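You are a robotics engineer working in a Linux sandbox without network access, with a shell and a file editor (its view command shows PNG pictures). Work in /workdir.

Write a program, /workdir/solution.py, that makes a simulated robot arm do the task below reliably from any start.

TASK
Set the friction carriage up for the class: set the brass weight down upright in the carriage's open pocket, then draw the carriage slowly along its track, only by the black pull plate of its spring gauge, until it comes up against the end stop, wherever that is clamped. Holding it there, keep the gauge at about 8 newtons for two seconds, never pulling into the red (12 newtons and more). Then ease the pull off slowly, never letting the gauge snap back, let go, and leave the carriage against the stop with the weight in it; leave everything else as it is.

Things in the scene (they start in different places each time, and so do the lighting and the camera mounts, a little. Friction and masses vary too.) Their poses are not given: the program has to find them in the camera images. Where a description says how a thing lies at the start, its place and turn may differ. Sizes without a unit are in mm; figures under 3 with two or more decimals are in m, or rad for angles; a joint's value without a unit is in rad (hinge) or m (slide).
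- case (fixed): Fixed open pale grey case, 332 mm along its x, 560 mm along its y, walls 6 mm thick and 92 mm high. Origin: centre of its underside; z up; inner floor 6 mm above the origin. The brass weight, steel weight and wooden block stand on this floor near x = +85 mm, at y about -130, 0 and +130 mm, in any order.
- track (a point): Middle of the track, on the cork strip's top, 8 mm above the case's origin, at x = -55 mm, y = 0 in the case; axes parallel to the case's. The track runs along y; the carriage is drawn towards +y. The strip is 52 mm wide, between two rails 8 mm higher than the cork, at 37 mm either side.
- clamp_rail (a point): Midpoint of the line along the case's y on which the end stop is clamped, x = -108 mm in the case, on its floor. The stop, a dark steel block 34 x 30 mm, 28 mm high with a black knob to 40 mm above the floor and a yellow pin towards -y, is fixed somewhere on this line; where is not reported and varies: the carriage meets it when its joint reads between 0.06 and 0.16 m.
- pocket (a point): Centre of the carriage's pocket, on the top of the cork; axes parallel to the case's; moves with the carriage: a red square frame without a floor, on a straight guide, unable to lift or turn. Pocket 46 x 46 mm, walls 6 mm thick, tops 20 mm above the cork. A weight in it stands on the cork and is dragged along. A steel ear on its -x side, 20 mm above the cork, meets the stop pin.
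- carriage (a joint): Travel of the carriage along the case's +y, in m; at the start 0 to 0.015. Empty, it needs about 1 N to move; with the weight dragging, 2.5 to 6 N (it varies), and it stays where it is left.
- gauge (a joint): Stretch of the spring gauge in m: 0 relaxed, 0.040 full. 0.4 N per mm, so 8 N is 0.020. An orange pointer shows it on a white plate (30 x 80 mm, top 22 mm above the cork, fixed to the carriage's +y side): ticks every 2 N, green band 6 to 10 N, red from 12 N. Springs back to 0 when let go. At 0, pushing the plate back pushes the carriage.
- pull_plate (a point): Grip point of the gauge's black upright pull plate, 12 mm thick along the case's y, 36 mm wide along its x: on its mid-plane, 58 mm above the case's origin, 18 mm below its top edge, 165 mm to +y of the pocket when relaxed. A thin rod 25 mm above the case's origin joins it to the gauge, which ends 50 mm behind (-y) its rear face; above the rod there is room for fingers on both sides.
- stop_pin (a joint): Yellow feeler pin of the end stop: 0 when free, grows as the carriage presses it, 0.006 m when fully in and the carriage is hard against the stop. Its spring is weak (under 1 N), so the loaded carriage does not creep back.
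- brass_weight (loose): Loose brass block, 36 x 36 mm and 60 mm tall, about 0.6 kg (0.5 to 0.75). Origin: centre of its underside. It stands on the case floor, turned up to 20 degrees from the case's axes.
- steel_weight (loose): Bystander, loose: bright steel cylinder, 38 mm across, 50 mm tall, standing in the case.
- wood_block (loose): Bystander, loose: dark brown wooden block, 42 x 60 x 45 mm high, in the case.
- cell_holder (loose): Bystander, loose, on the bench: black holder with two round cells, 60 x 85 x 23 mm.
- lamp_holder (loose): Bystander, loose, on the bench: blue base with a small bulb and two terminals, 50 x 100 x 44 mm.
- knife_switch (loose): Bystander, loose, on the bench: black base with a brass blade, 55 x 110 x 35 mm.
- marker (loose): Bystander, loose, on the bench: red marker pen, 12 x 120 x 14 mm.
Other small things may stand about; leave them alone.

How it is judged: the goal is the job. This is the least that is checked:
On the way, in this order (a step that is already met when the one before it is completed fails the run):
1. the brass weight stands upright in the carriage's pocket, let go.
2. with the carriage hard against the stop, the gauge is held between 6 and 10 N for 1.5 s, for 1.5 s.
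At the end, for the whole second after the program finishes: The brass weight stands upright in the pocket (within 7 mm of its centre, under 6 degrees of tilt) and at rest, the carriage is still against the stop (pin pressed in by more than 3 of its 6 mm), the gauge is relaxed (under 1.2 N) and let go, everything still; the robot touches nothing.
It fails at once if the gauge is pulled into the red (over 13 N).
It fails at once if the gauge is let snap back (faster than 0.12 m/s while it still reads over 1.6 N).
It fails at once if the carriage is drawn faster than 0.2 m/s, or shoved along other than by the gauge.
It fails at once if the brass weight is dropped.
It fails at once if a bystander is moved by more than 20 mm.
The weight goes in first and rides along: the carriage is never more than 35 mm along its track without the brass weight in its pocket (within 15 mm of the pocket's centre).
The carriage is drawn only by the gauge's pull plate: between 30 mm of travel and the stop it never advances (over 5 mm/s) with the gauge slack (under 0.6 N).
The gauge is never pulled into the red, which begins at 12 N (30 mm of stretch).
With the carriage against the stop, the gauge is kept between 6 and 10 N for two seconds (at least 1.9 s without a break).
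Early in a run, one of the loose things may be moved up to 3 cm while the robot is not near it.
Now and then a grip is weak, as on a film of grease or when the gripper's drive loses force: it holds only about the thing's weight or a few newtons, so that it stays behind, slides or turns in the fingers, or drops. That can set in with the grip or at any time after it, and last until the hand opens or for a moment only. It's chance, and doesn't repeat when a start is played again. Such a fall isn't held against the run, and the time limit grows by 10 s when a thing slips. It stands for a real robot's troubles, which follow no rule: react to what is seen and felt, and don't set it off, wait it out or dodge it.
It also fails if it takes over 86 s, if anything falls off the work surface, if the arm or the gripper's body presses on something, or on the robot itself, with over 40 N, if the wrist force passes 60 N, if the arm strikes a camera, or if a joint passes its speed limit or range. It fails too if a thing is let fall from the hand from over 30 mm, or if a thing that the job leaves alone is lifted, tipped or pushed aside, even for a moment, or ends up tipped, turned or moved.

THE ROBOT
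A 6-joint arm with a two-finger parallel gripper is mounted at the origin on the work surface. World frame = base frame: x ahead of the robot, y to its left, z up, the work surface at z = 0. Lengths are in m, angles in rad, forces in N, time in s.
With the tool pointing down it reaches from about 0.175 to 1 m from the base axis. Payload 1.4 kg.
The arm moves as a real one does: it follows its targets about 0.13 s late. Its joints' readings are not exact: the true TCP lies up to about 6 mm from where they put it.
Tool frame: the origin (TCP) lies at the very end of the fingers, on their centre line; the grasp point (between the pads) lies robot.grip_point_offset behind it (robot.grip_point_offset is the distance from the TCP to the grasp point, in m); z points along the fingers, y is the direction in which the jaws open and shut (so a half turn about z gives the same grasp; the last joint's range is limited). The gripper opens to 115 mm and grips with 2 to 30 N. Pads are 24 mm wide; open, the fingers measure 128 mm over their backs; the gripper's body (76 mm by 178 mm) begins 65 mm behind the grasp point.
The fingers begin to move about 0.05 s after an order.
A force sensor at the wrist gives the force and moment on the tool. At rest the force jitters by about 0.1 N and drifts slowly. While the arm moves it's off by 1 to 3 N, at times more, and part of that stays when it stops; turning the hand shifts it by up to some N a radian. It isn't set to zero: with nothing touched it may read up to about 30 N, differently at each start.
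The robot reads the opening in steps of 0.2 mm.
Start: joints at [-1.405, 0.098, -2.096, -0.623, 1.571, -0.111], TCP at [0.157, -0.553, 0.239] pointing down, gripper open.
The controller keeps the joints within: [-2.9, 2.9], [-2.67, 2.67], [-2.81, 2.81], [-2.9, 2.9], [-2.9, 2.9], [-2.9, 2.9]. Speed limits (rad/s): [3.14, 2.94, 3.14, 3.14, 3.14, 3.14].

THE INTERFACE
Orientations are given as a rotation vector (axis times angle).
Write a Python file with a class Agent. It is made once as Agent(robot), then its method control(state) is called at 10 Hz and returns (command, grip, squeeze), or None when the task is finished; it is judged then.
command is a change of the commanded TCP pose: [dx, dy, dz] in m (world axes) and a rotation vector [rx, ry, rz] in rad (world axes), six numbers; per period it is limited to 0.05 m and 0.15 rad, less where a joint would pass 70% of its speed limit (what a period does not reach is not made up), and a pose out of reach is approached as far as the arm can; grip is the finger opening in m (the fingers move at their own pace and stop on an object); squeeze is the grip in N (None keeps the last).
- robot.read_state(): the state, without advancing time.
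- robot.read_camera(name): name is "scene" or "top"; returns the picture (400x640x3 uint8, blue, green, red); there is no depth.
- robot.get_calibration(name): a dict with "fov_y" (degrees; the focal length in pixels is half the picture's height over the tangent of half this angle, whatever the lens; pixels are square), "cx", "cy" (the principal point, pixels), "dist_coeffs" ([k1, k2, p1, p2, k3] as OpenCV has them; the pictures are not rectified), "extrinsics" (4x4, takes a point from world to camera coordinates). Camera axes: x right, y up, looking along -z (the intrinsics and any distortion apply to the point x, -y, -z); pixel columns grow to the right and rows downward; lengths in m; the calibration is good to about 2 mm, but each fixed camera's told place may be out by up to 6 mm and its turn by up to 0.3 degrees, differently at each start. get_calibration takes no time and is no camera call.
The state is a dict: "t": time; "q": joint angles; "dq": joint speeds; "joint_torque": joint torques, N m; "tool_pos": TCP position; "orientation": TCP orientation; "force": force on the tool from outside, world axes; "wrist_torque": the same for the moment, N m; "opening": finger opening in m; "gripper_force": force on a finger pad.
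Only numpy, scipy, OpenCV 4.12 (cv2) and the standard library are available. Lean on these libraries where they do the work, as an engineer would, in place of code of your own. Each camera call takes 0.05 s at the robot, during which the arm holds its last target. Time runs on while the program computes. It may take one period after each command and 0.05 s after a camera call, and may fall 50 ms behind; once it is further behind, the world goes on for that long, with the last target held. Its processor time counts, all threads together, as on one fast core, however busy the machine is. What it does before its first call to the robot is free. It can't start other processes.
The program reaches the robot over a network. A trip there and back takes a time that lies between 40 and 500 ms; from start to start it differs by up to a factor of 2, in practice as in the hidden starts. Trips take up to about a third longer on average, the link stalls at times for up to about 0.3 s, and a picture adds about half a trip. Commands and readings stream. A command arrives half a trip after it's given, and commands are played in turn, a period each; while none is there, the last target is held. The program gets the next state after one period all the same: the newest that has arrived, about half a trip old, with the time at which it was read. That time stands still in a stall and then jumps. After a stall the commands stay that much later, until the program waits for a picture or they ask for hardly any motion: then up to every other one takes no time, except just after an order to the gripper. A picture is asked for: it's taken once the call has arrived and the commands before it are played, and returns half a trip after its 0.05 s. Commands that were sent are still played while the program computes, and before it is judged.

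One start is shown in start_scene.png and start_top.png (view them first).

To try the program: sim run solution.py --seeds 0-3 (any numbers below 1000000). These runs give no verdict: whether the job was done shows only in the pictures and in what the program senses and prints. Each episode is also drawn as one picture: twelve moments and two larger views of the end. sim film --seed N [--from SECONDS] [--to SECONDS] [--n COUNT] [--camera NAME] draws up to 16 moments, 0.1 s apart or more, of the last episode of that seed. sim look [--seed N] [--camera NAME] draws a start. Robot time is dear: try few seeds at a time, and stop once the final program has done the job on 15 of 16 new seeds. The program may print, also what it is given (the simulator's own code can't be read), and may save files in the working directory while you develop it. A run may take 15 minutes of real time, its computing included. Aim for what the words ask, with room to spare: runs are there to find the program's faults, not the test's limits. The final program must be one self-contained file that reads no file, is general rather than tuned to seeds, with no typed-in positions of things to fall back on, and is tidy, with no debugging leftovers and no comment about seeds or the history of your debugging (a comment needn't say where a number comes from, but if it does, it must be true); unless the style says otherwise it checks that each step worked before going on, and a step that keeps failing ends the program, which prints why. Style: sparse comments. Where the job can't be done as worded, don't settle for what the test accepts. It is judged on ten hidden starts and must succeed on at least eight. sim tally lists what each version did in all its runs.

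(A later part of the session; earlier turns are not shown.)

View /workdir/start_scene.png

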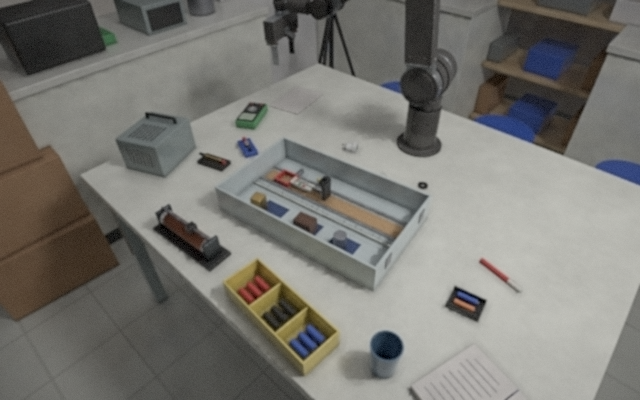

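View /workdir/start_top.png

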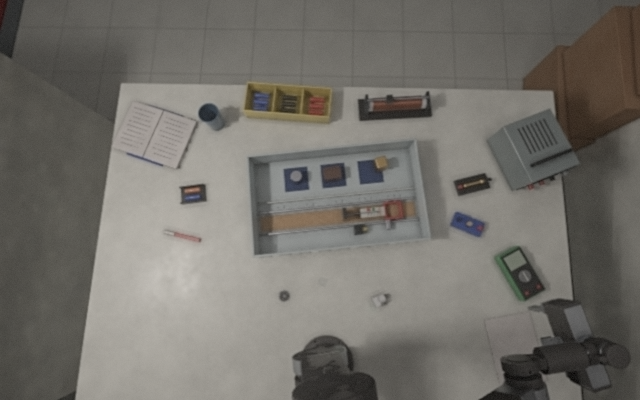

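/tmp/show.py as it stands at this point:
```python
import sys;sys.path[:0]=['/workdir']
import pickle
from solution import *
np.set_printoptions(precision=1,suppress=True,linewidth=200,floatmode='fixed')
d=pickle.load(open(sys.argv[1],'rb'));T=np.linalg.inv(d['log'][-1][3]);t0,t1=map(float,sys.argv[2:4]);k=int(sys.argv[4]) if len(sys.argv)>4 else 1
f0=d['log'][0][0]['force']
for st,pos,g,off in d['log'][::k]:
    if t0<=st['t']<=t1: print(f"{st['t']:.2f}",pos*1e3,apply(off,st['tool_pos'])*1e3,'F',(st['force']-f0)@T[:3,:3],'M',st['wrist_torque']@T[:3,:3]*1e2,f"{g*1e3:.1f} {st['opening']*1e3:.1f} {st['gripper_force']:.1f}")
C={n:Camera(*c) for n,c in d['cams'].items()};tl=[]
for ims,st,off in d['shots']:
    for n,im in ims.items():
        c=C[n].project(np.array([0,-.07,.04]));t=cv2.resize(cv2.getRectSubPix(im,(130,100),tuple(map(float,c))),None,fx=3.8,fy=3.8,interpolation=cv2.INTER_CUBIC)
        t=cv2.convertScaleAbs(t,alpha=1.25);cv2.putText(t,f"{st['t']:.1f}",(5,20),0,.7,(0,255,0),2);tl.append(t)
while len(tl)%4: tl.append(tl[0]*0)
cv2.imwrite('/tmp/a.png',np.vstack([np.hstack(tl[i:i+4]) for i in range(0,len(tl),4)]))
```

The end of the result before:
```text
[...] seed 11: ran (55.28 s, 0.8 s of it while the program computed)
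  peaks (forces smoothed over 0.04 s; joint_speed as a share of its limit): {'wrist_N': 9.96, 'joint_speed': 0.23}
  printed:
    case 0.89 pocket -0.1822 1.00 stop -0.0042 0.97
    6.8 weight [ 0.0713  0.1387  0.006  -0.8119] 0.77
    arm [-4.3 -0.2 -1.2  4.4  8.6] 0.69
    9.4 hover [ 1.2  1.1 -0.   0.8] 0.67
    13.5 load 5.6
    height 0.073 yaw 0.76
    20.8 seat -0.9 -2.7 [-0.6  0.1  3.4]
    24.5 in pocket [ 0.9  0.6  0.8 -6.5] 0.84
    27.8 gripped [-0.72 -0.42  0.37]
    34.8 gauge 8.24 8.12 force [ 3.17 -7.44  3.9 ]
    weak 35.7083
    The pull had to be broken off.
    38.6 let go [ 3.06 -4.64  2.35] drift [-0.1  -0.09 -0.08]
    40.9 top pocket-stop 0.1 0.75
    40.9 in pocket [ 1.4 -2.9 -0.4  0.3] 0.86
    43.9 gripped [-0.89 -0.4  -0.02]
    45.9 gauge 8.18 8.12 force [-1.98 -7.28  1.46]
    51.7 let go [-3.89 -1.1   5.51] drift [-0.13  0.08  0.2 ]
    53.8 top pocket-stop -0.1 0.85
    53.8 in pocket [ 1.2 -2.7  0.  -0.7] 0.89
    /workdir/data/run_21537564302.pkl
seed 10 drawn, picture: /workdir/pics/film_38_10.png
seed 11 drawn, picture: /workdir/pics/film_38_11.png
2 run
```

```bash
cd /workdir; python3 /tmp/show.py data/run_21537564302.pkl 35.4 39.2 | cut -c1-140;  python3 /tmp/show.py data/run_21549750963.pkl 48.8 54.5 2| cut -c1-140; cat solution.py | sed -n '/^class Agent/,$p'
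```

```text
35.41 [-55.0 129.1  46.5] [-54.9 128.4  46.5] F [ 4.0 -6.7  4.0] M [-117.0  -51.9  -19.3] 0.0 12.0 20.0
35.51 [-55.0 129.1  46.5] [-54.9 128.4  46.5] F [ 4.2 -6.9  4.1] M [-114.7  -50.5  -19.4] 0.0 12.0 20.0
35.61 [-55.0 129.1  46.5] [-54.9 128.4  46.5] F [ 4.2 -6.9  3.9] M [-115.9  -51.0  -20.0] 0.0 12.0 20.0
35.71 [-55.0 129.1  46.5] [-54.9 128.4  46.5] F [ 3.9 -6.9  4.1] M [-115.7  -51.9  -18.4] 0.0 12.0 20.0
35.81 [-55.0 129.1  46.5] [-54.9 128.4  46.5] F [ 4.4 -6.9  4.0] M [-116.2  -51.6  -18.9] 0.0 12.0 20.0
35.91 [-55.0 129.1  46.5] [-55.1 128.8  46.4] F [ 2.8 -2.7  2.6] M [-54.5 -34.7   5.2] 0.0 32.1 1.5
36.01 [-55.0 129.1  46.5] [-55.3 129.0  46.2] F [ 4.1 -4.6  2.4] M [-84.1 -56.2   3.4] 0.0 25.0 2.3
36.11 [-55.0 129.1  46.5] [-55.3 129.1  46.2] F [ 3.7 -4.0  2.6] M [-71.6 -52.3   5.7] 0.0 30.1 1.9
36.21 [-55.0 129.1  46.5] [-55.3 129.1  46.2] F [ 3.9 -4.0  2.6] M [-73.3 -51.2   4.2] 29.1 29.1 2.0
36.31 [-55.0 129.1  46.5] [-55.3 129.2  46.3] F [ 3.6 -4.0  2.4] M [-74.9 -50.3   4.2] 31.1 28.7 2.0
36.41 [-55.0 129.1  46.5] [-55.3 129.2  46.3] F [ 3.3 -4.0  2.2] M [-72.9 -45.8   3.6] 33.1 29.2 2.0
36.51 [-55.0 129.1  46.5] [-55.3 129.2  46.3] F [ 3.0 -3.8  1.8] M [-73.2 -42.8   4.1] 35.1 29.2 2.0
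36.61 [-55.0 129.1  46.5] [-55.3 129.3  46.3] F [ 2.9 -3.6  1.7] M [-67.2 -40.2   3.3] 37.1 31.0 1.8
36.71 [-55.0 129.1  46.5] [-55.3 129.4  46.3] F [ 2.8 -3.4  1.6] M [-60.0 -39.5   5.1] 39.1 32.8 1.7
36.81 [-55.0 129.1  46.5] [-55.3 129.5  46.3] F [ 3.1 -3.1  1.3] M [-54.7 -38.5   3.8] 41.1 34.9 1.5
36.91 [-55.0 129.1  46.5] [-55.3 129.6  46.4] F [ 2.9 -2.8  1.3] M [-48.4 -37.8   5.3] 43.1 36.8 1.3
37.01 [-55.0 129.1  46.5] [-55.3 129.8  46.4] F [ 2.7 -2.3  0.7] M [-42.0 -34.0   5.2] 45.1 38.8 1.1
37.11 [-55.0 129.1  46.5] [-55.4 129.9  46.4] F [ 2.3 -1.9  0.8] M [-35.5 -25.7   4.4] 47.1 40.9 1.0
37.21 [-55.0 129.1  46.5] [-55.4 130.0  46.4] F [ 1.9 -1.4  0.8] M [-29.9 -20.0   4.6] 49.1 42.8 0.8
37.31 [-55.0 129.1  46.5] [-55.5 130.1  46.3] F [ 1.9 -1.2  0.8] M [-23.1 -17.3   4.1] 51.1 44.8 0.6
37.41 [-55.0 129.1  46.5] [-55.5 130.2  46.3] F [ 1.5 -0.7  0.2] M [-16.5 -10.3   3.1] 53.1 46.9 0.4
37.51 [-55.0 129.1  46.5] [-55.6 130.3  46.3] F [ 1.2 -0.1 -0.1] M [-10.9  -6.9   3.0] 55.1 48.7 0.3
37.61 [-55.0 129.1  46.5] [-55.6 130.4  46.3] F [1.0 0.3 0.2] M [-4.6 -2.4  3.4] 57.1 50.8 0.1
37.71 [-55.0 129.1  46.5] [-55.7 130.5  46.3] F [0.8 0.6 0.0] M [-1.0  0.8  4.2] 59.1 52.8 0.0
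37.81 [-55.0 129.1  46.5] [-55.7 130.5  46.3] F [0.9 0.3 0.2] M [-0.4  1.3  3.0] 61.1 54.7 0.0
37.91 [-55.0 129.1  46.5] [-55.7 130.5  46.3] F [0.7 0.2 0.0] M [-0.6  0.2  2.5] 63.1 56.8 0.0
38.01 [-55.0 129.1  46.5] [-55.7 130.5  46.3] F [0.9 0.6 0.2] M [-1.2  0.6  4.1] 65.1 58.8 0.0
38.11 [-55.0 129.1  46.5] [-55.7 130.5  46.3] F [0.9 0.3 0.1] M [-0.9  0.9  2.7] 67.1 60.7 0.0
38.20 [-55.0 129.1  46.5] [-55.7 130.5  46.3] F [0.9 0.2 0.0] M [-0.7  0.4  3.7] 77.1 62.8 0.0
38.31 [-55.0 129.1  46.5] [-55.7 130.5  46.3] F [ 0.9  0.4 -0.2] M [-1.1  2.0  3.4] 77.1 64.8 0.0
38.41 [-55.0 129.1  46.5] [-55.7 130.5  46.3] F [0.9 0.5 0.1] M [-0.4  1.0  3.2] 77.1 66.7 0.0
38.51 [-55.0 129.1  46.5] [-55.7 130.5  46.3] F [0.9 0.5 0.4] M [-1.2  1.2  4.1] 77.1 74.7 0.0
38.61 [-55.0 129.1  48.8] [-55.7 130.5  46.3] F [0.7 0.3 0.1] M [-1.4  2.4  2.7] 77.1 76.8 0.0
38.71 [-55.0 129.1  53.4] [-55.7 130.5  46.3] F [0.8 0.5 0.4] M [0.1 0.9 2.3] 77.1 77.0 0.0
38.81 [-55.0 129.1  60.3] [-55.7 130.5  46.3] F [0.8 0.5 0.2] M [-1.4 -0.2  3.7] 77.1 77.1 0.0
38.91 [-55.0 129.1  69.5] [-55.8 130.4  46.6] F [ 0.9  0.4 -0.2] M [-0.7  0.2  3.3] 77.1 77.1 0.0
39.01 [-55.0 129.1  78.7] [-55.9 130.2  49.2] F [ 1.0  0.1 -0.1] M [-1.7  0.6  2.9] 77.1 77.1 0.0
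39.11 [-55.0 129.1  87.8] [-55.4 130.2  55.2] F [1.4 0.1 0.3] M [ 0.5 -0.2  3.0] 77.1 77.1 0.0
48.94 [-55.0  33.5  46.5] [-54.5  25.0  46.9] F [ 1.2 -4.3 -0.4] M [-86.4   4.2 -46.5] 0.0 12.0 20.0
49.13 [-55.0  38.4  46.5] [-54.5  29.8  46.9] F [ 1.6 -4.5 -0.6] M [-85.1  -7.6 -19.9] 0.0 12.1 1.9
49.33 [-55.0  43.4  46.5] [-54.5  34.8  46.9] F [ 2.2 -4.4 -0.3] M [-84.1 -12.6 -19.5] 0.0 12.1 2.0
49.53 [-55.0  48.3  46.5] [-54.5  39.7  46.9] F [ 2.4 -4.3 -0.3] M [-84.1 -18.9 -19.0] 0.0 12.1 2.0
49.73 [-55.0  53.2  46.5] [-54.5  44.6  46.9] F [ 2.8 -4.6 -0.2] M [-82.9 -22.6 -18.0] 0.0 12.1 2.0
49.93 [-55.0  58.2  46.5] [-54.5  49.5  46.9] F [ 2.9 -4.1 -0.2] M [-82.8 -30.6 -19.3] 0.0 12.1 2.0
50.13 [-55.0  63.1  46.5] [-54.5  54.4  46.9] F [ 3.2 -4.8 -0.6] M [-82.3 -34.9 -18.5] 0.0 12.1 2.0
50.33 [-55.0  68.0  46.5] [-54.5  59.2  46.9] F [ 3.5 -5.0 -0.4] M [-93.1 -38.7 -17.1] 0.0 12.1 2.0
50.53 [-55.0  72.3  46.5] [-54.5  64.1  46.9] F [ 3.6 -5.0  0.5] M [-104.8  -39.7  -19.9] 0.0 12.3 2.0
50.74 [-55.0  72.3  46.5] [-54.6  69.2  46.8] F [ 3.8 -5.4  0.1] M [-100.1  -39.9  -16.4] 0.0 22.9 2.0
50.93 [-55.0  72.3  46.5] [-54.6  72.3  46.8] F [ 3.4 -5.3  0.2] M [-100.7  -37.0  -16.1] 0.0 29.2 2.0
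51.14 [-55.0  72.3  46.5] [-54.6  72.4  46.8] F [ 3.5 -5.7  0.1] M [-101.6  -41.1  -14.9] 0.0 29.4 2.0
51.83 [-55.0  72.3  46.5] [-54.6  72.4  46.8] F [ 3.3 -5.5  0.1] M [-102.1  -42.3  -15.2] 0.0 29.4 2.0
52.02 [-55.0  72.3  46.5] [-54.6  72.4  46.8] F [ 3.3 -5.7  0.5] M [-101.5  -41.2  -14.5] 31.4 29.4 2.0
52.23 [-55.0  72.3  46.5] [-54.6  72.4  46.8] F [ 3.6 -5.4  0.3] M [-99.0 -40.5 -16.0] 35.4 29.9 1.9
52.42 [-55.0  72.3  46.5] [-54.6  72.5  46.8] F [ 3.0 -5.0  0.9] M [-88.3 -36.5 -14.3] 39.4 33.3 1.6
52.63 [-55.0  72.3  46.5] [-54.7  72.7  46.8] F [ 2.5 -3.9  1.1] M [-73.2 -22.2 -14.3] 43.4 37.8 1.2
52.83 [-55.0  72.3  46.5] [-54.8  72.8  46.7] F [ 1.9 -3.4  1.1] M [-64.4  -9.6 -16.0] 47.4 41.4 0.8
53.03 [-55.0  72.3  46.5] [-55.0  73.0  46.6] F [ 1.2 -2.5  0.7] M [-48.5   2.0 -14.8] 51.4 45.7 0.5
53.23 [-55.0  72.3  46.5] [-55.2  73.1  46.3] F [ 0.8 -1.3  0.4] M [-34.3  11.6 -16.5] 55.4 49.4 0.2
53.42 [-55.0  72.3  46.5] [-55.2  73.2  46.3] F [ 0.7 -1.3  0.3] M [-31.2  14.1 -16.5] 59.4 53.4 0.0
53.63 [-55.0  72.3  46.5] [-55.2  73.2  46.3] F [ 0.8 -1.1 -0.1] M [-31.8  14.6 -16.5] 63.4 57.6 0.0
53.83 [-55.0  72.3  46.5] [-55.3  73.2  46.3] F [ 0.5 -1.2  0.0] M [-30.2  14.8 -16.2] 67.4 61.7 0.0
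54.02 [-55.0  72.3  46.5] [-55.2  73.2  46.3] F [ 0.5 -1.2  0.2] M [-31.1  14.3 -17.0] 77.4 65.3 0.0
54.23 [-55.0  72.3  48.8] [-55.2  73.2  46.3] F [ 0.6 -1.5 -0.0] M [-30.3  13.4 -15.9] 77.4 75.8 0.0
54.42 [-55.0  72.3  60.3] [-55.3  73.2  46.2] F [ 0.7 -1.2  0.1] M [-30.6  14.3 -16.9] 77.4 77.5 0.0
class Agent:
    """The job is one generator of commands; positions are the true TCP's, in the case's frame."""

    def __init__(self, robot):
        self.robot = robot
        self.history, self.sightings = [], []
        self.grip, self.squeeze = 0.06, WEIGHT_SQUEEZE
        self.job = self.run()

    def control(self, state):
        self.history.append(state)
        try:
            return next(self.job, None)
        except Abort as reason:
            print(f"Giving up at {state['t']:.1f} s: {reason}")
            return None

    # Sensing

    @property
    def state(self):
        return self.history[-1]

    def reported_pose(self):
        return rigid(Rot.from_rotvec(self.state["orientation"]), self.state["tool_pos"])

    def tool_pose(self):
        return self.base @ self.reported_pose()

    def tool_position(self):
        return self.tool_pose()[:3, 3]

    def force(self, samples=3):
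        return self.base[:3, :3] @ np.mean([s["force"] for s in self.history[-samples:]], 0)

    def look(self, *names):
        pictures = {name: self.robot.read_camera(name).astype(np.float32) for name in names or ("top", "scene")}
        self.history.append(self.robot.read_state())
        return pictures

    def holds(self, width):
        return abs(self.state["opening"] - width) < 0.004

    # Moving

    def command(self, shift=(0, 0, 0), spin=(0, 0, 0)):
        axes = self.base[:3, :3].T
        return np.r_[axes @ shift, axes @ spin], self.grip, self.squeeze

    def wait(self, seconds):
        for _ in range(round(seconds / PERIOD)):
            yield self.command()

    def move(self, *waypoints, speed=0.15, rotation=None, ramp=0.4, unless=lambda: False):
        """Follows the waypoints with rounded corners; stops short and returns False once `unless()` holds."""
        path = np.vstack([self.position, *waypoints])
        distance = np.r_[0, np.cumsum(np.linalg.norm(np.diff(path, axis=0), axis=1))] + 1e-9 * np.arange(len(path))
        goal = self.rotation if rotation is None else rotation
        spin = (goal * self.rotation.inv()).as_rotvec()
        count = int(np.ceil(max(distance[-1] / speed, np.linalg.norm(spin) / 1.0) / PERIOD))
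        share = np.linspace(0, 1, count + 1)
        track = np.column_stack([np.interp(share * distance[-1], distance, axis) for axis in path.T] + [share])
        window = round(ramp / PERIOD)
        steps = np.column_stack([np.convolve(axis, np.ones(window) / window) for axis in np.diff(track, axis=0).T])
        for step in steps:
            if unless():
                return False
            self.position = self.position + step[:3]
            self.rotation = Rot.from_rotvec(spin * step[3]) * self.rotation
            yield self.command(step[:3], spin * step[3])
        return True

    def settle(self):
        """Waits until the readings show the arm at rest at its commanded place, or at rest for long."""
        for waited in range(20):
            yield self.command()
            recent = self.history[-3:]
            fresh = recent[-1]["t"] - recent[0]["t"] > 0.15
            still = np.ptp([s["tool_pos"] for s in recent], axis=0).max() < 0.0004
            arrived = np.linalg.norm(self.tool_position() - self.position) < 0.0015
            if fresh and still and waited >= 2 and (arrived or waited >= 12):
                return

    def close_on(self, width, squeeze):
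        self.grip, self.squeeze = 0.0, squeeze
        for _ in range(20):
            yield self.command()
            openings = [s["opening"] for s in self.history[-3:]]
            if np.ptp(openings) < 0.0005 and min(s["gripper_force"] for s in self.history[-2:]) > 1:
                break
        return self.holds(width)

    def open_to(self, opening):
        self.grip = opening
        for _ in range(20):
            yield self.command()
            if self.state["opening"] > opening - 0.002:
                return
        raise Abort("the fingers do not open")

    # The job

    def run(self):
        self.find_apparatus()
        yield from self.load_weight()
        yield from self.draw_carriage()

    def find_apparatus(self):
        told = {name: Camera(self.robot.get_calibration(name)) for name in ("top", "scene")}
        for _ in range(3):
            pictures = self.look()
            case, self.cameras, case_fit = locate_case(told, pictures)
            self.pocket, pocket_fit = locate_pocket(self.cameras, pictures, (-0.22, -0.15))
            stop, stop_fit = locate_stop(self.cameras["top"], pictures["top"])
            print(f"case {case_fit:.2f} pocket {self.pocket:.4f} {pocket_fit:.2f} stop {stop:.4f} {stop_fit:.2f}")  #DBG
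            if case_fit > 0.55 and pocket_fit > 0.4 and stop_fit > 0.4:
                self.first_pictures = pictures
                self.pocket_at_stop = stop - POCKET_TO_STOP
                self.set_base(np.linalg.inv(case))
                return
        raise Abort("the case, the carriage or the stop cannot be made out")

    def visit(self, place, yaw=0):
        """Goes to a place above the case and returns both pictures from there."""
        yield from self.move(place, speed=0.3, rotation=hand_rotation(yaw), ramp=0.5)
        yield from self.settle()
        pictures = self.look()
        self.sightings = self.sightings[-3:] + [(self.reported_pose(), pictures)]
        return pictures

    def set_base(self, base):
        self.base = base
        self.position, self.rotation = self.tool_position(), Rot.from_matrix(self.tool_pose()[:3, :3])

    def calibrate_arm(self):
        base, agreement = locate_arm(self.cameras, self.sightings, self.base)
        if agreement < 0.4:
            raise Abort("the hand cannot be made out")
        self.set_base(base)

    def survey(self, places):
        """Looks from the given y's in turn until the brass weight is in sight."""
        for y in places:
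            pictures = yield from self.visit([-0.085, y, TRAVEL_Z])
            near = find_brass(self.cameras, pictures)
            if near is not None and (on_floor(near) or abs(near[1] - y) > 0.15):
                return pictures, near
        raise Abort("the weight is nowhere to be seen")

    def load_weight(self):
        yield from self.visit([TRACK_X, 0.07, TRAVEL_Z])
        pictures, near = yield from self.survey((-0.13, 0.17))
        previous, handled = np.full(2, np.inf), False
        for _ in range(6):
            displaced = handled and np.linalg.norm(near - previous) > 0.007
            fallen = locate_fallen_weight(self.cameras, pictures, self.first_pictures, near) if displaced else np.eye(4)
            if abs(fallen[2, 2]) < np.cos(TOPPLED_ON_FLOOR if on_floor(near) else TOPPLED_ON_RAILS):
                print("The weight has fallen over.")
                handled = not (yield from self.stand_up(fallen, self.obstacles(pictures, fallen)))
            else:
                weight, agreement = locate_standing_weight(self.cameras, pictures, near)
                print(f"{self.state['t']:.1f} weight {weight.round(4)} {agreement:.2f}")  #DBG
                if agreement > 0.4:
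                    seen_twice, previous = np.linalg.norm(weight[:2] - previous) < 0.003, weight[:2]
                    handled = yield from self.move_weight(weight, self.obstacles(pictures, standing(weight)), seen_twice)
            if handled and self.position[1] < 0:
                pictures, near = yield from self.survey((self.pocket + 0.24, -0.13))
                y, agreement = locate_pocket(self.cameras, pictures, (self.pocket - 0.02, self.pocket + 0.02))
                if agreement > 0.7 and abs(y - self.pocket) > 0.002:
                    print("pocket moved", y - self.pocket)  #DBG
                    self.pocket = y
                if self.weight_in_pocket(pictures):
                    return
            else:
                pictures, near = yield from self.survey((-0.13, 0.17))
        raise Abort("the weight could not be set in the pocket")

    def obstacles(self, pictures, weight_pose):
        plate = rectangle(TRACK_X, self.pocket + PLATE_Y, 0, 0.018, PLATE_THICKNESS / 2)[:, :2]
        return np.vstack([bystander_points(self.cameras["top"], pictures["top"], weight_pose), plate])

    def move_weight(self, weight, obstacles, seen_twice):
        """One try at taking the upright weight to the pocket; returns whether it was touched."""
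        yaw, opening = plan_grasp(weight, obstacles)
        self.grip = opening
        pictures = yield from self.visit([*weight[:2], weight[2] + 0.13], yaw)
        self.calibrate_arm()
        if not (seen_twice or self.still_there(weight, pictures["scene"])):
            print("The weight is no longer where it was seen.")
            return False
        if (yield from self.pick(weight[:3] + (0, 0, GRIP_HEIGHT), WEIGHT_SQUEEZE)):
            yield from self.deliver(weight, yaw, obstacles)
        yield from self.open_to(opening)
        yield from self.move([*self.position[:2], TRAVEL_Z], speed=0.12, ramp=0.3)
        return True

    def stand_up(self, fallen, obstacles):
        plan = plan_stand_up(fallen, self.pocket, obstacles, self.robot.grip_point_offset)
        if plan is None:
            print("There seems to be no room to take it.")
            return False
        take, put = plan
        print(f"{self.state['t']:.1f} fallen {(fallen[:3,3]*1e3).round()} {fallen[:3,2].round(2)} take {take[:3,2].round(2)} put {put[:3,2].round(2)}")  #DBG
        self.grip, stood = 0.056, False
        clear = take[:3, 3] - 0.06 * take[:3, 2]
        yield from self.move([*self.position[:2], 0.14], [*clear[:2], 0.14], speed=0.3, rotation=Rot.from_matrix(take[:3, :3]))
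        yield from self.move(clear, speed=0.15, ramp=0.2)
        yield from self.settle()
        if (yield from self.pick(take[:3, 3], 28.0)):
            if (yield from self.carry([self.position[:2], put[:2, 3]], 0.135, Rot.from_matrix(put[:3, :3]))):
                yield from self.set_down(put[2, 3], 0.008)
                stood = not self.lost()
        yield from self.open_to(0.056)
        clear = self.position - 0.05 * self.rotation.apply([0, 0, 1])
        yield from self.move(clear, [*clear[:2], max(clear[2], 0.14)], speed=0.15, ramp=0.2)
        return stood

    def still_there(self, weight, picture):
        seen, agreement = fit_weight(self.cameras, {"scene": picture}, standing, [weight], [0.01, 0.01, 1e-5, 0.02])
        print(f"{self.state['t']:.1f} hover {((seen-weight)*[1e3,1e3,1e3,57]).round(1)} {agreement:.2f}")  #DBG
        near = find_brass(self.cameras, {"scene": picture})
        return (near is not None and np.linalg.norm(near - weight[:2]) < 0.025
                and agreement > 0.4 and np.linalg.norm(seen[:2] - weight[:2]) < 0.004)

    def weight_in_pocket(self, pictures):
        seated = np.array([TRACK_X, self.pocket, CORK, 0])
        near = find_brass(self.cameras, pictures)
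        if near is None or np.linalg.norm(near - seated[:2]) > 0.03:
            return False
        seen, agreement = fit_weight(self.cameras, pictures, standing, [seated], [0.01, 0.01, 0.01, 0.02], above=0.035)
        print(f"{self.state['t']:.1f} in pocket {((seen-seated)*[1e3,1e3,1e3,57]).round(1)} {agreement:.2f}")  #DBG
        return agreement > 0.45 and (abs(seen - seated)[:3] < (0.009, 0.009, 0.011)).all()

    def pick(self, place, squeeze):
        """Advances along the fingers to `place`, grips, and checks that the weight comes up."""
        free = self.force()

        def bumped():
            return self.force(1)[2] - free[2] > 7

        yield from self.move(place - 0.035 * self.rotation.apply([0, 0, 1]), speed=0.1, ramp=0.2)
        yield from self.move(place, speed=0.04, ramp=0.2, unless=bumped)
        yield from self.settle()
        if bumped():
            print("The fingers met something on the way down.")
            return False
        self.unloaded = self.force()[2]
        if (yield from self.close_on(2 * WEIGHT_HALF[0], squeeze)):
            yield from self.move(place + (0, 0, 0.008), speed=0.04, ramp=0.2)
            yield from self.settle()
            self.load = self.unloaded - self.force()[2]
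            print(f"{self.state['t']:.1f} load {self.load:.1f}")  #DBG
            if self.load > 3.5 and not self.lost():
                return True
            yield from self.move(place + (0, 0, 0.001), speed=0.03, ramp=0.2)
            yield from self.settle()
        print("The weight did not come up.")
        return False

    def lost(self):
        return not self.holds(2 * WEIGHT_HALF[0])

    def slipping(self):
        return self.lost() or self.unloaded - self.force(2)[2] < 0.55 * self.load

    def deliver(self, weight, yaw, obstacles):
        """Carries the weight into the pocket, or back to its place if it will not go in."""
        route = [weight[:2], (LANE_X, weight[1]), (LANE_X, self.pocket), (TRACK_X, self.pocket)]
        swept = np.vstack([np.linspace(a, b, 30) for a, b in zip(route, route[1:])])
        height = GRIP_HEIGHT + 0.012 + (SCALE_TOP if clearance(swept[10:], obstacles) > 0.034 else PLATE_TOP)
        print("height", round(height, 3), "yaw", round(yaw, 2))  #DBG
        if not (yield from self.carry(route, height, hand_rotation(np.round(yaw / (np.pi / 2)) * np.pi / 2))):
            return
        early = yield from self.set_down(CORK + GRIP_HEIGHT, POCKET_TOP - CORK + 0.003)
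        if early > 0.012 and not self.lost() and self.slide_in_fingers() < early - 0.010:
            print("The weight met the pocket's rim.")
            if (yield from self.carry(route[::-1], height, hand_rotation(yaw))):
                yield from self.set_down(weight[2] + GRIP_HEIGHT, 0.008)

    def carry(self, route, height, rotation):
        yield from self.move([*route[0], height], speed=0.1, ramp=0.2)
        ahead = [np.array([*point, height]) for point in route[1:]]
        for _ in range(3):
            arrived = yield from self.move(*ahead, speed=0.2, rotation=rotation, unless=self.slipping)
            yield from self.settle()
            if self.lost() or not arrived and self.slipping():
                break
            if arrived:
                return True
            # The load is back: carry on from the leg that was being travelled.
            legs = [np.linspace(a, b, 30) for a, b in zip(route, route[1:])]
            leg = np.argmin([cdist([self.position[:2]], points).min() for points in legs])
            ahead = [np.array([*point, height]) for point in route[leg + 1:]]
        print("The weight slipped in the fingers.")
        return False

    def set_down(self, seat, margin):
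        """Lowers the weight, slowly for the last `margin`, until it is borne; returns how far above `seat` that was."""
        above, loaded = self.position[:2], self.force()

        def touching():
            return self.force(2)[2] - loaded[2] > 3.5

        for z, speed in ((seat + margin + 0.015, 0.08), (seat + margin, 0.025), (seat, 0.009), (seat - 0.008, 0.004)):
            if z < self.position[2] and not (yield from self.move([*above, z], speed=speed, ramp=0.1, unless=touching)):
                break
        early = self.tool_position()[2] - seat
        print(f"{self.state['t']:.1f} seat {early*1e3:.1f} {(self.position[2]-seat)*1e3:.1f} {(self.force()-loaded).round(1)}")  #DBG
        yield from self.move([*above, seat + early - 0.0005], speed=0.05, ramp=0.1)
        return early

    def slide_in_fingers(self):
        pictures = self.look("scene")
        tool = self.tool_pose()
        (_, slide), _ = fit_weight(self.cameras, pictures, lambda p: tool @ rigid(hand_rotation(0), [p[0], 0, p[1]]),
                                   [(0, 0), (0, 0.01), (0, 0.02)], [0.01, 0.01], above=0.035)
        return slide

    def draw_carriage(self):
        for _ in range(3):
            held = (yield from self.take_plate()) and (yield from self.pull_and_hold())
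            yield from self.let_go(0.008 if held else 0.028)
            yield from self.move([*self.position[:2], TRAVEL_Z], speed=0.1)
            yield from self.settle()
            pictures = self.look()
            self.find_pocket(pictures)
            if not self.weight_in_pocket(pictures):
                raise Abort("the weight no longer stands in the pocket")
            if held and abs(self.pocket - self.pocket_at_stop) < 0.0035:
                return
        raise Abort("the gauge could not be held with the carriage at the stop")

    def find_pocket(self, pictures):
        for name in ("top", "scene"):
            y, agreement = locate_pocket(self.cameras, {name: pictures[name]}, (self.pocket - 0.01, self.pocket_at_stop + 0.01))
            print(f"{self.state['t']:.1f} {name} pocket-stop {(y-self.pocket_at_stop)*1e3:.1f} {agreement:.2f}")  #DBG
            if agreement > 0.6:
                self.pocket = y
                return
        raise Abort("the carriage cannot be made out")

    def take_plate(self):
        self.grip = 0.036
        # Slightly ahead of the plate, so that the closing fingers cannot push the carriage back.
        y = self.pocket + PLATE_Y + 0.002
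        yield from self.move([TRACK_X, y, 0.095], speed=0.2, ramp=0.3)
        yield from self.move([TRACK_X, y, PLATE_GRIP_Z - self.robot.grip_point_offset], speed=0.05)
        yield from self.settle()
        self.slack = self.force()
        return (yield from self.close_on(PLATE_THICKNESS, PLATE_SQUEEZE))

    def pull_felt(self):
        return self.slack[1] - self.force()[1]

    def pull_and_hold(self):
        def trouble():
            return not self.holds(PLATE_THICKNESS) or self.pull_felt() > 10.5

        print(f"{self.state['t']:.1f} gripped {(self.force(2)-self.slack).round(2)}")  #DBG
        expected = self.pocket_at_stop + PLATE_Y + HOLD_STRETCH + 0.001
        goal, speed = expected, PULL_SPEED
        for _ in range(3):
            yield from self.move([TRACK_X, goal, self.position[2]], speed=speed, unless=trouble)
            yield from self.settle()
            since = self.state["t"]
            seen, _ = locate_pocket(self.cameras, self.look(), (self.pocket - 0.01, self.pocket_at_stop + 0.01))
            if not self.holds(PLATE_THICKNESS):
                break
            # Three readings of the gauge: from where the carriage is seen, from where the stop is, and as felt.
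            relaxed = self.tool_position()[1] - PLATE_Y
            stretch = np.median([relaxed - seen, relaxed - self.pocket_at_stop, self.pull_felt() / SPRING])
            print(f"{self.state['t']:.1f} gauge {(relaxed - seen)*SPRING:.2f} {(relaxed - self.pocket_at_stop)*SPRING:.2f} force {(self.force()-self.slack).round(2)}")  #DBG
            if abs(stretch - HOLD_STRETCH) < 0.0015:
                while self.state["t"] < since + HOLD_TIME and self.holds(PLATE_THICKNESS):
                    yield self.command()
                if not self.holds(PLATE_THICKNESS):
                    break
                yield from self.move(self.position - (0, stretch - 0.004, 0), speed=EASE_SPEED)
                return True
            goal, speed = min(self.position[1] + HOLD_STRETCH - stretch, expected + 0.006), 0.01
        print("The pull had to be broken off.")
        return False

    def let_go(self, stretch):
        """Opens the fingers slowly, so that the plate follows the rear one until the gauge is relaxed."""
        yield from self.settle()
        before = self.force()  #DBG
        for opening in np.arange(self.state["opening"], PLATE_THICKNESS + 2 * stretch, 0.002):
            self.grip = opening
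            yield self.command()
        yield from self.open_to(max(self.grip, self.state["opening"], 0.026) + 0.01)
        print(f"{self.state['t']:.1f} let go {(before-self.force()).round(2)} drift {(self.force()-self.slack).round(2)}")  #DBG
```

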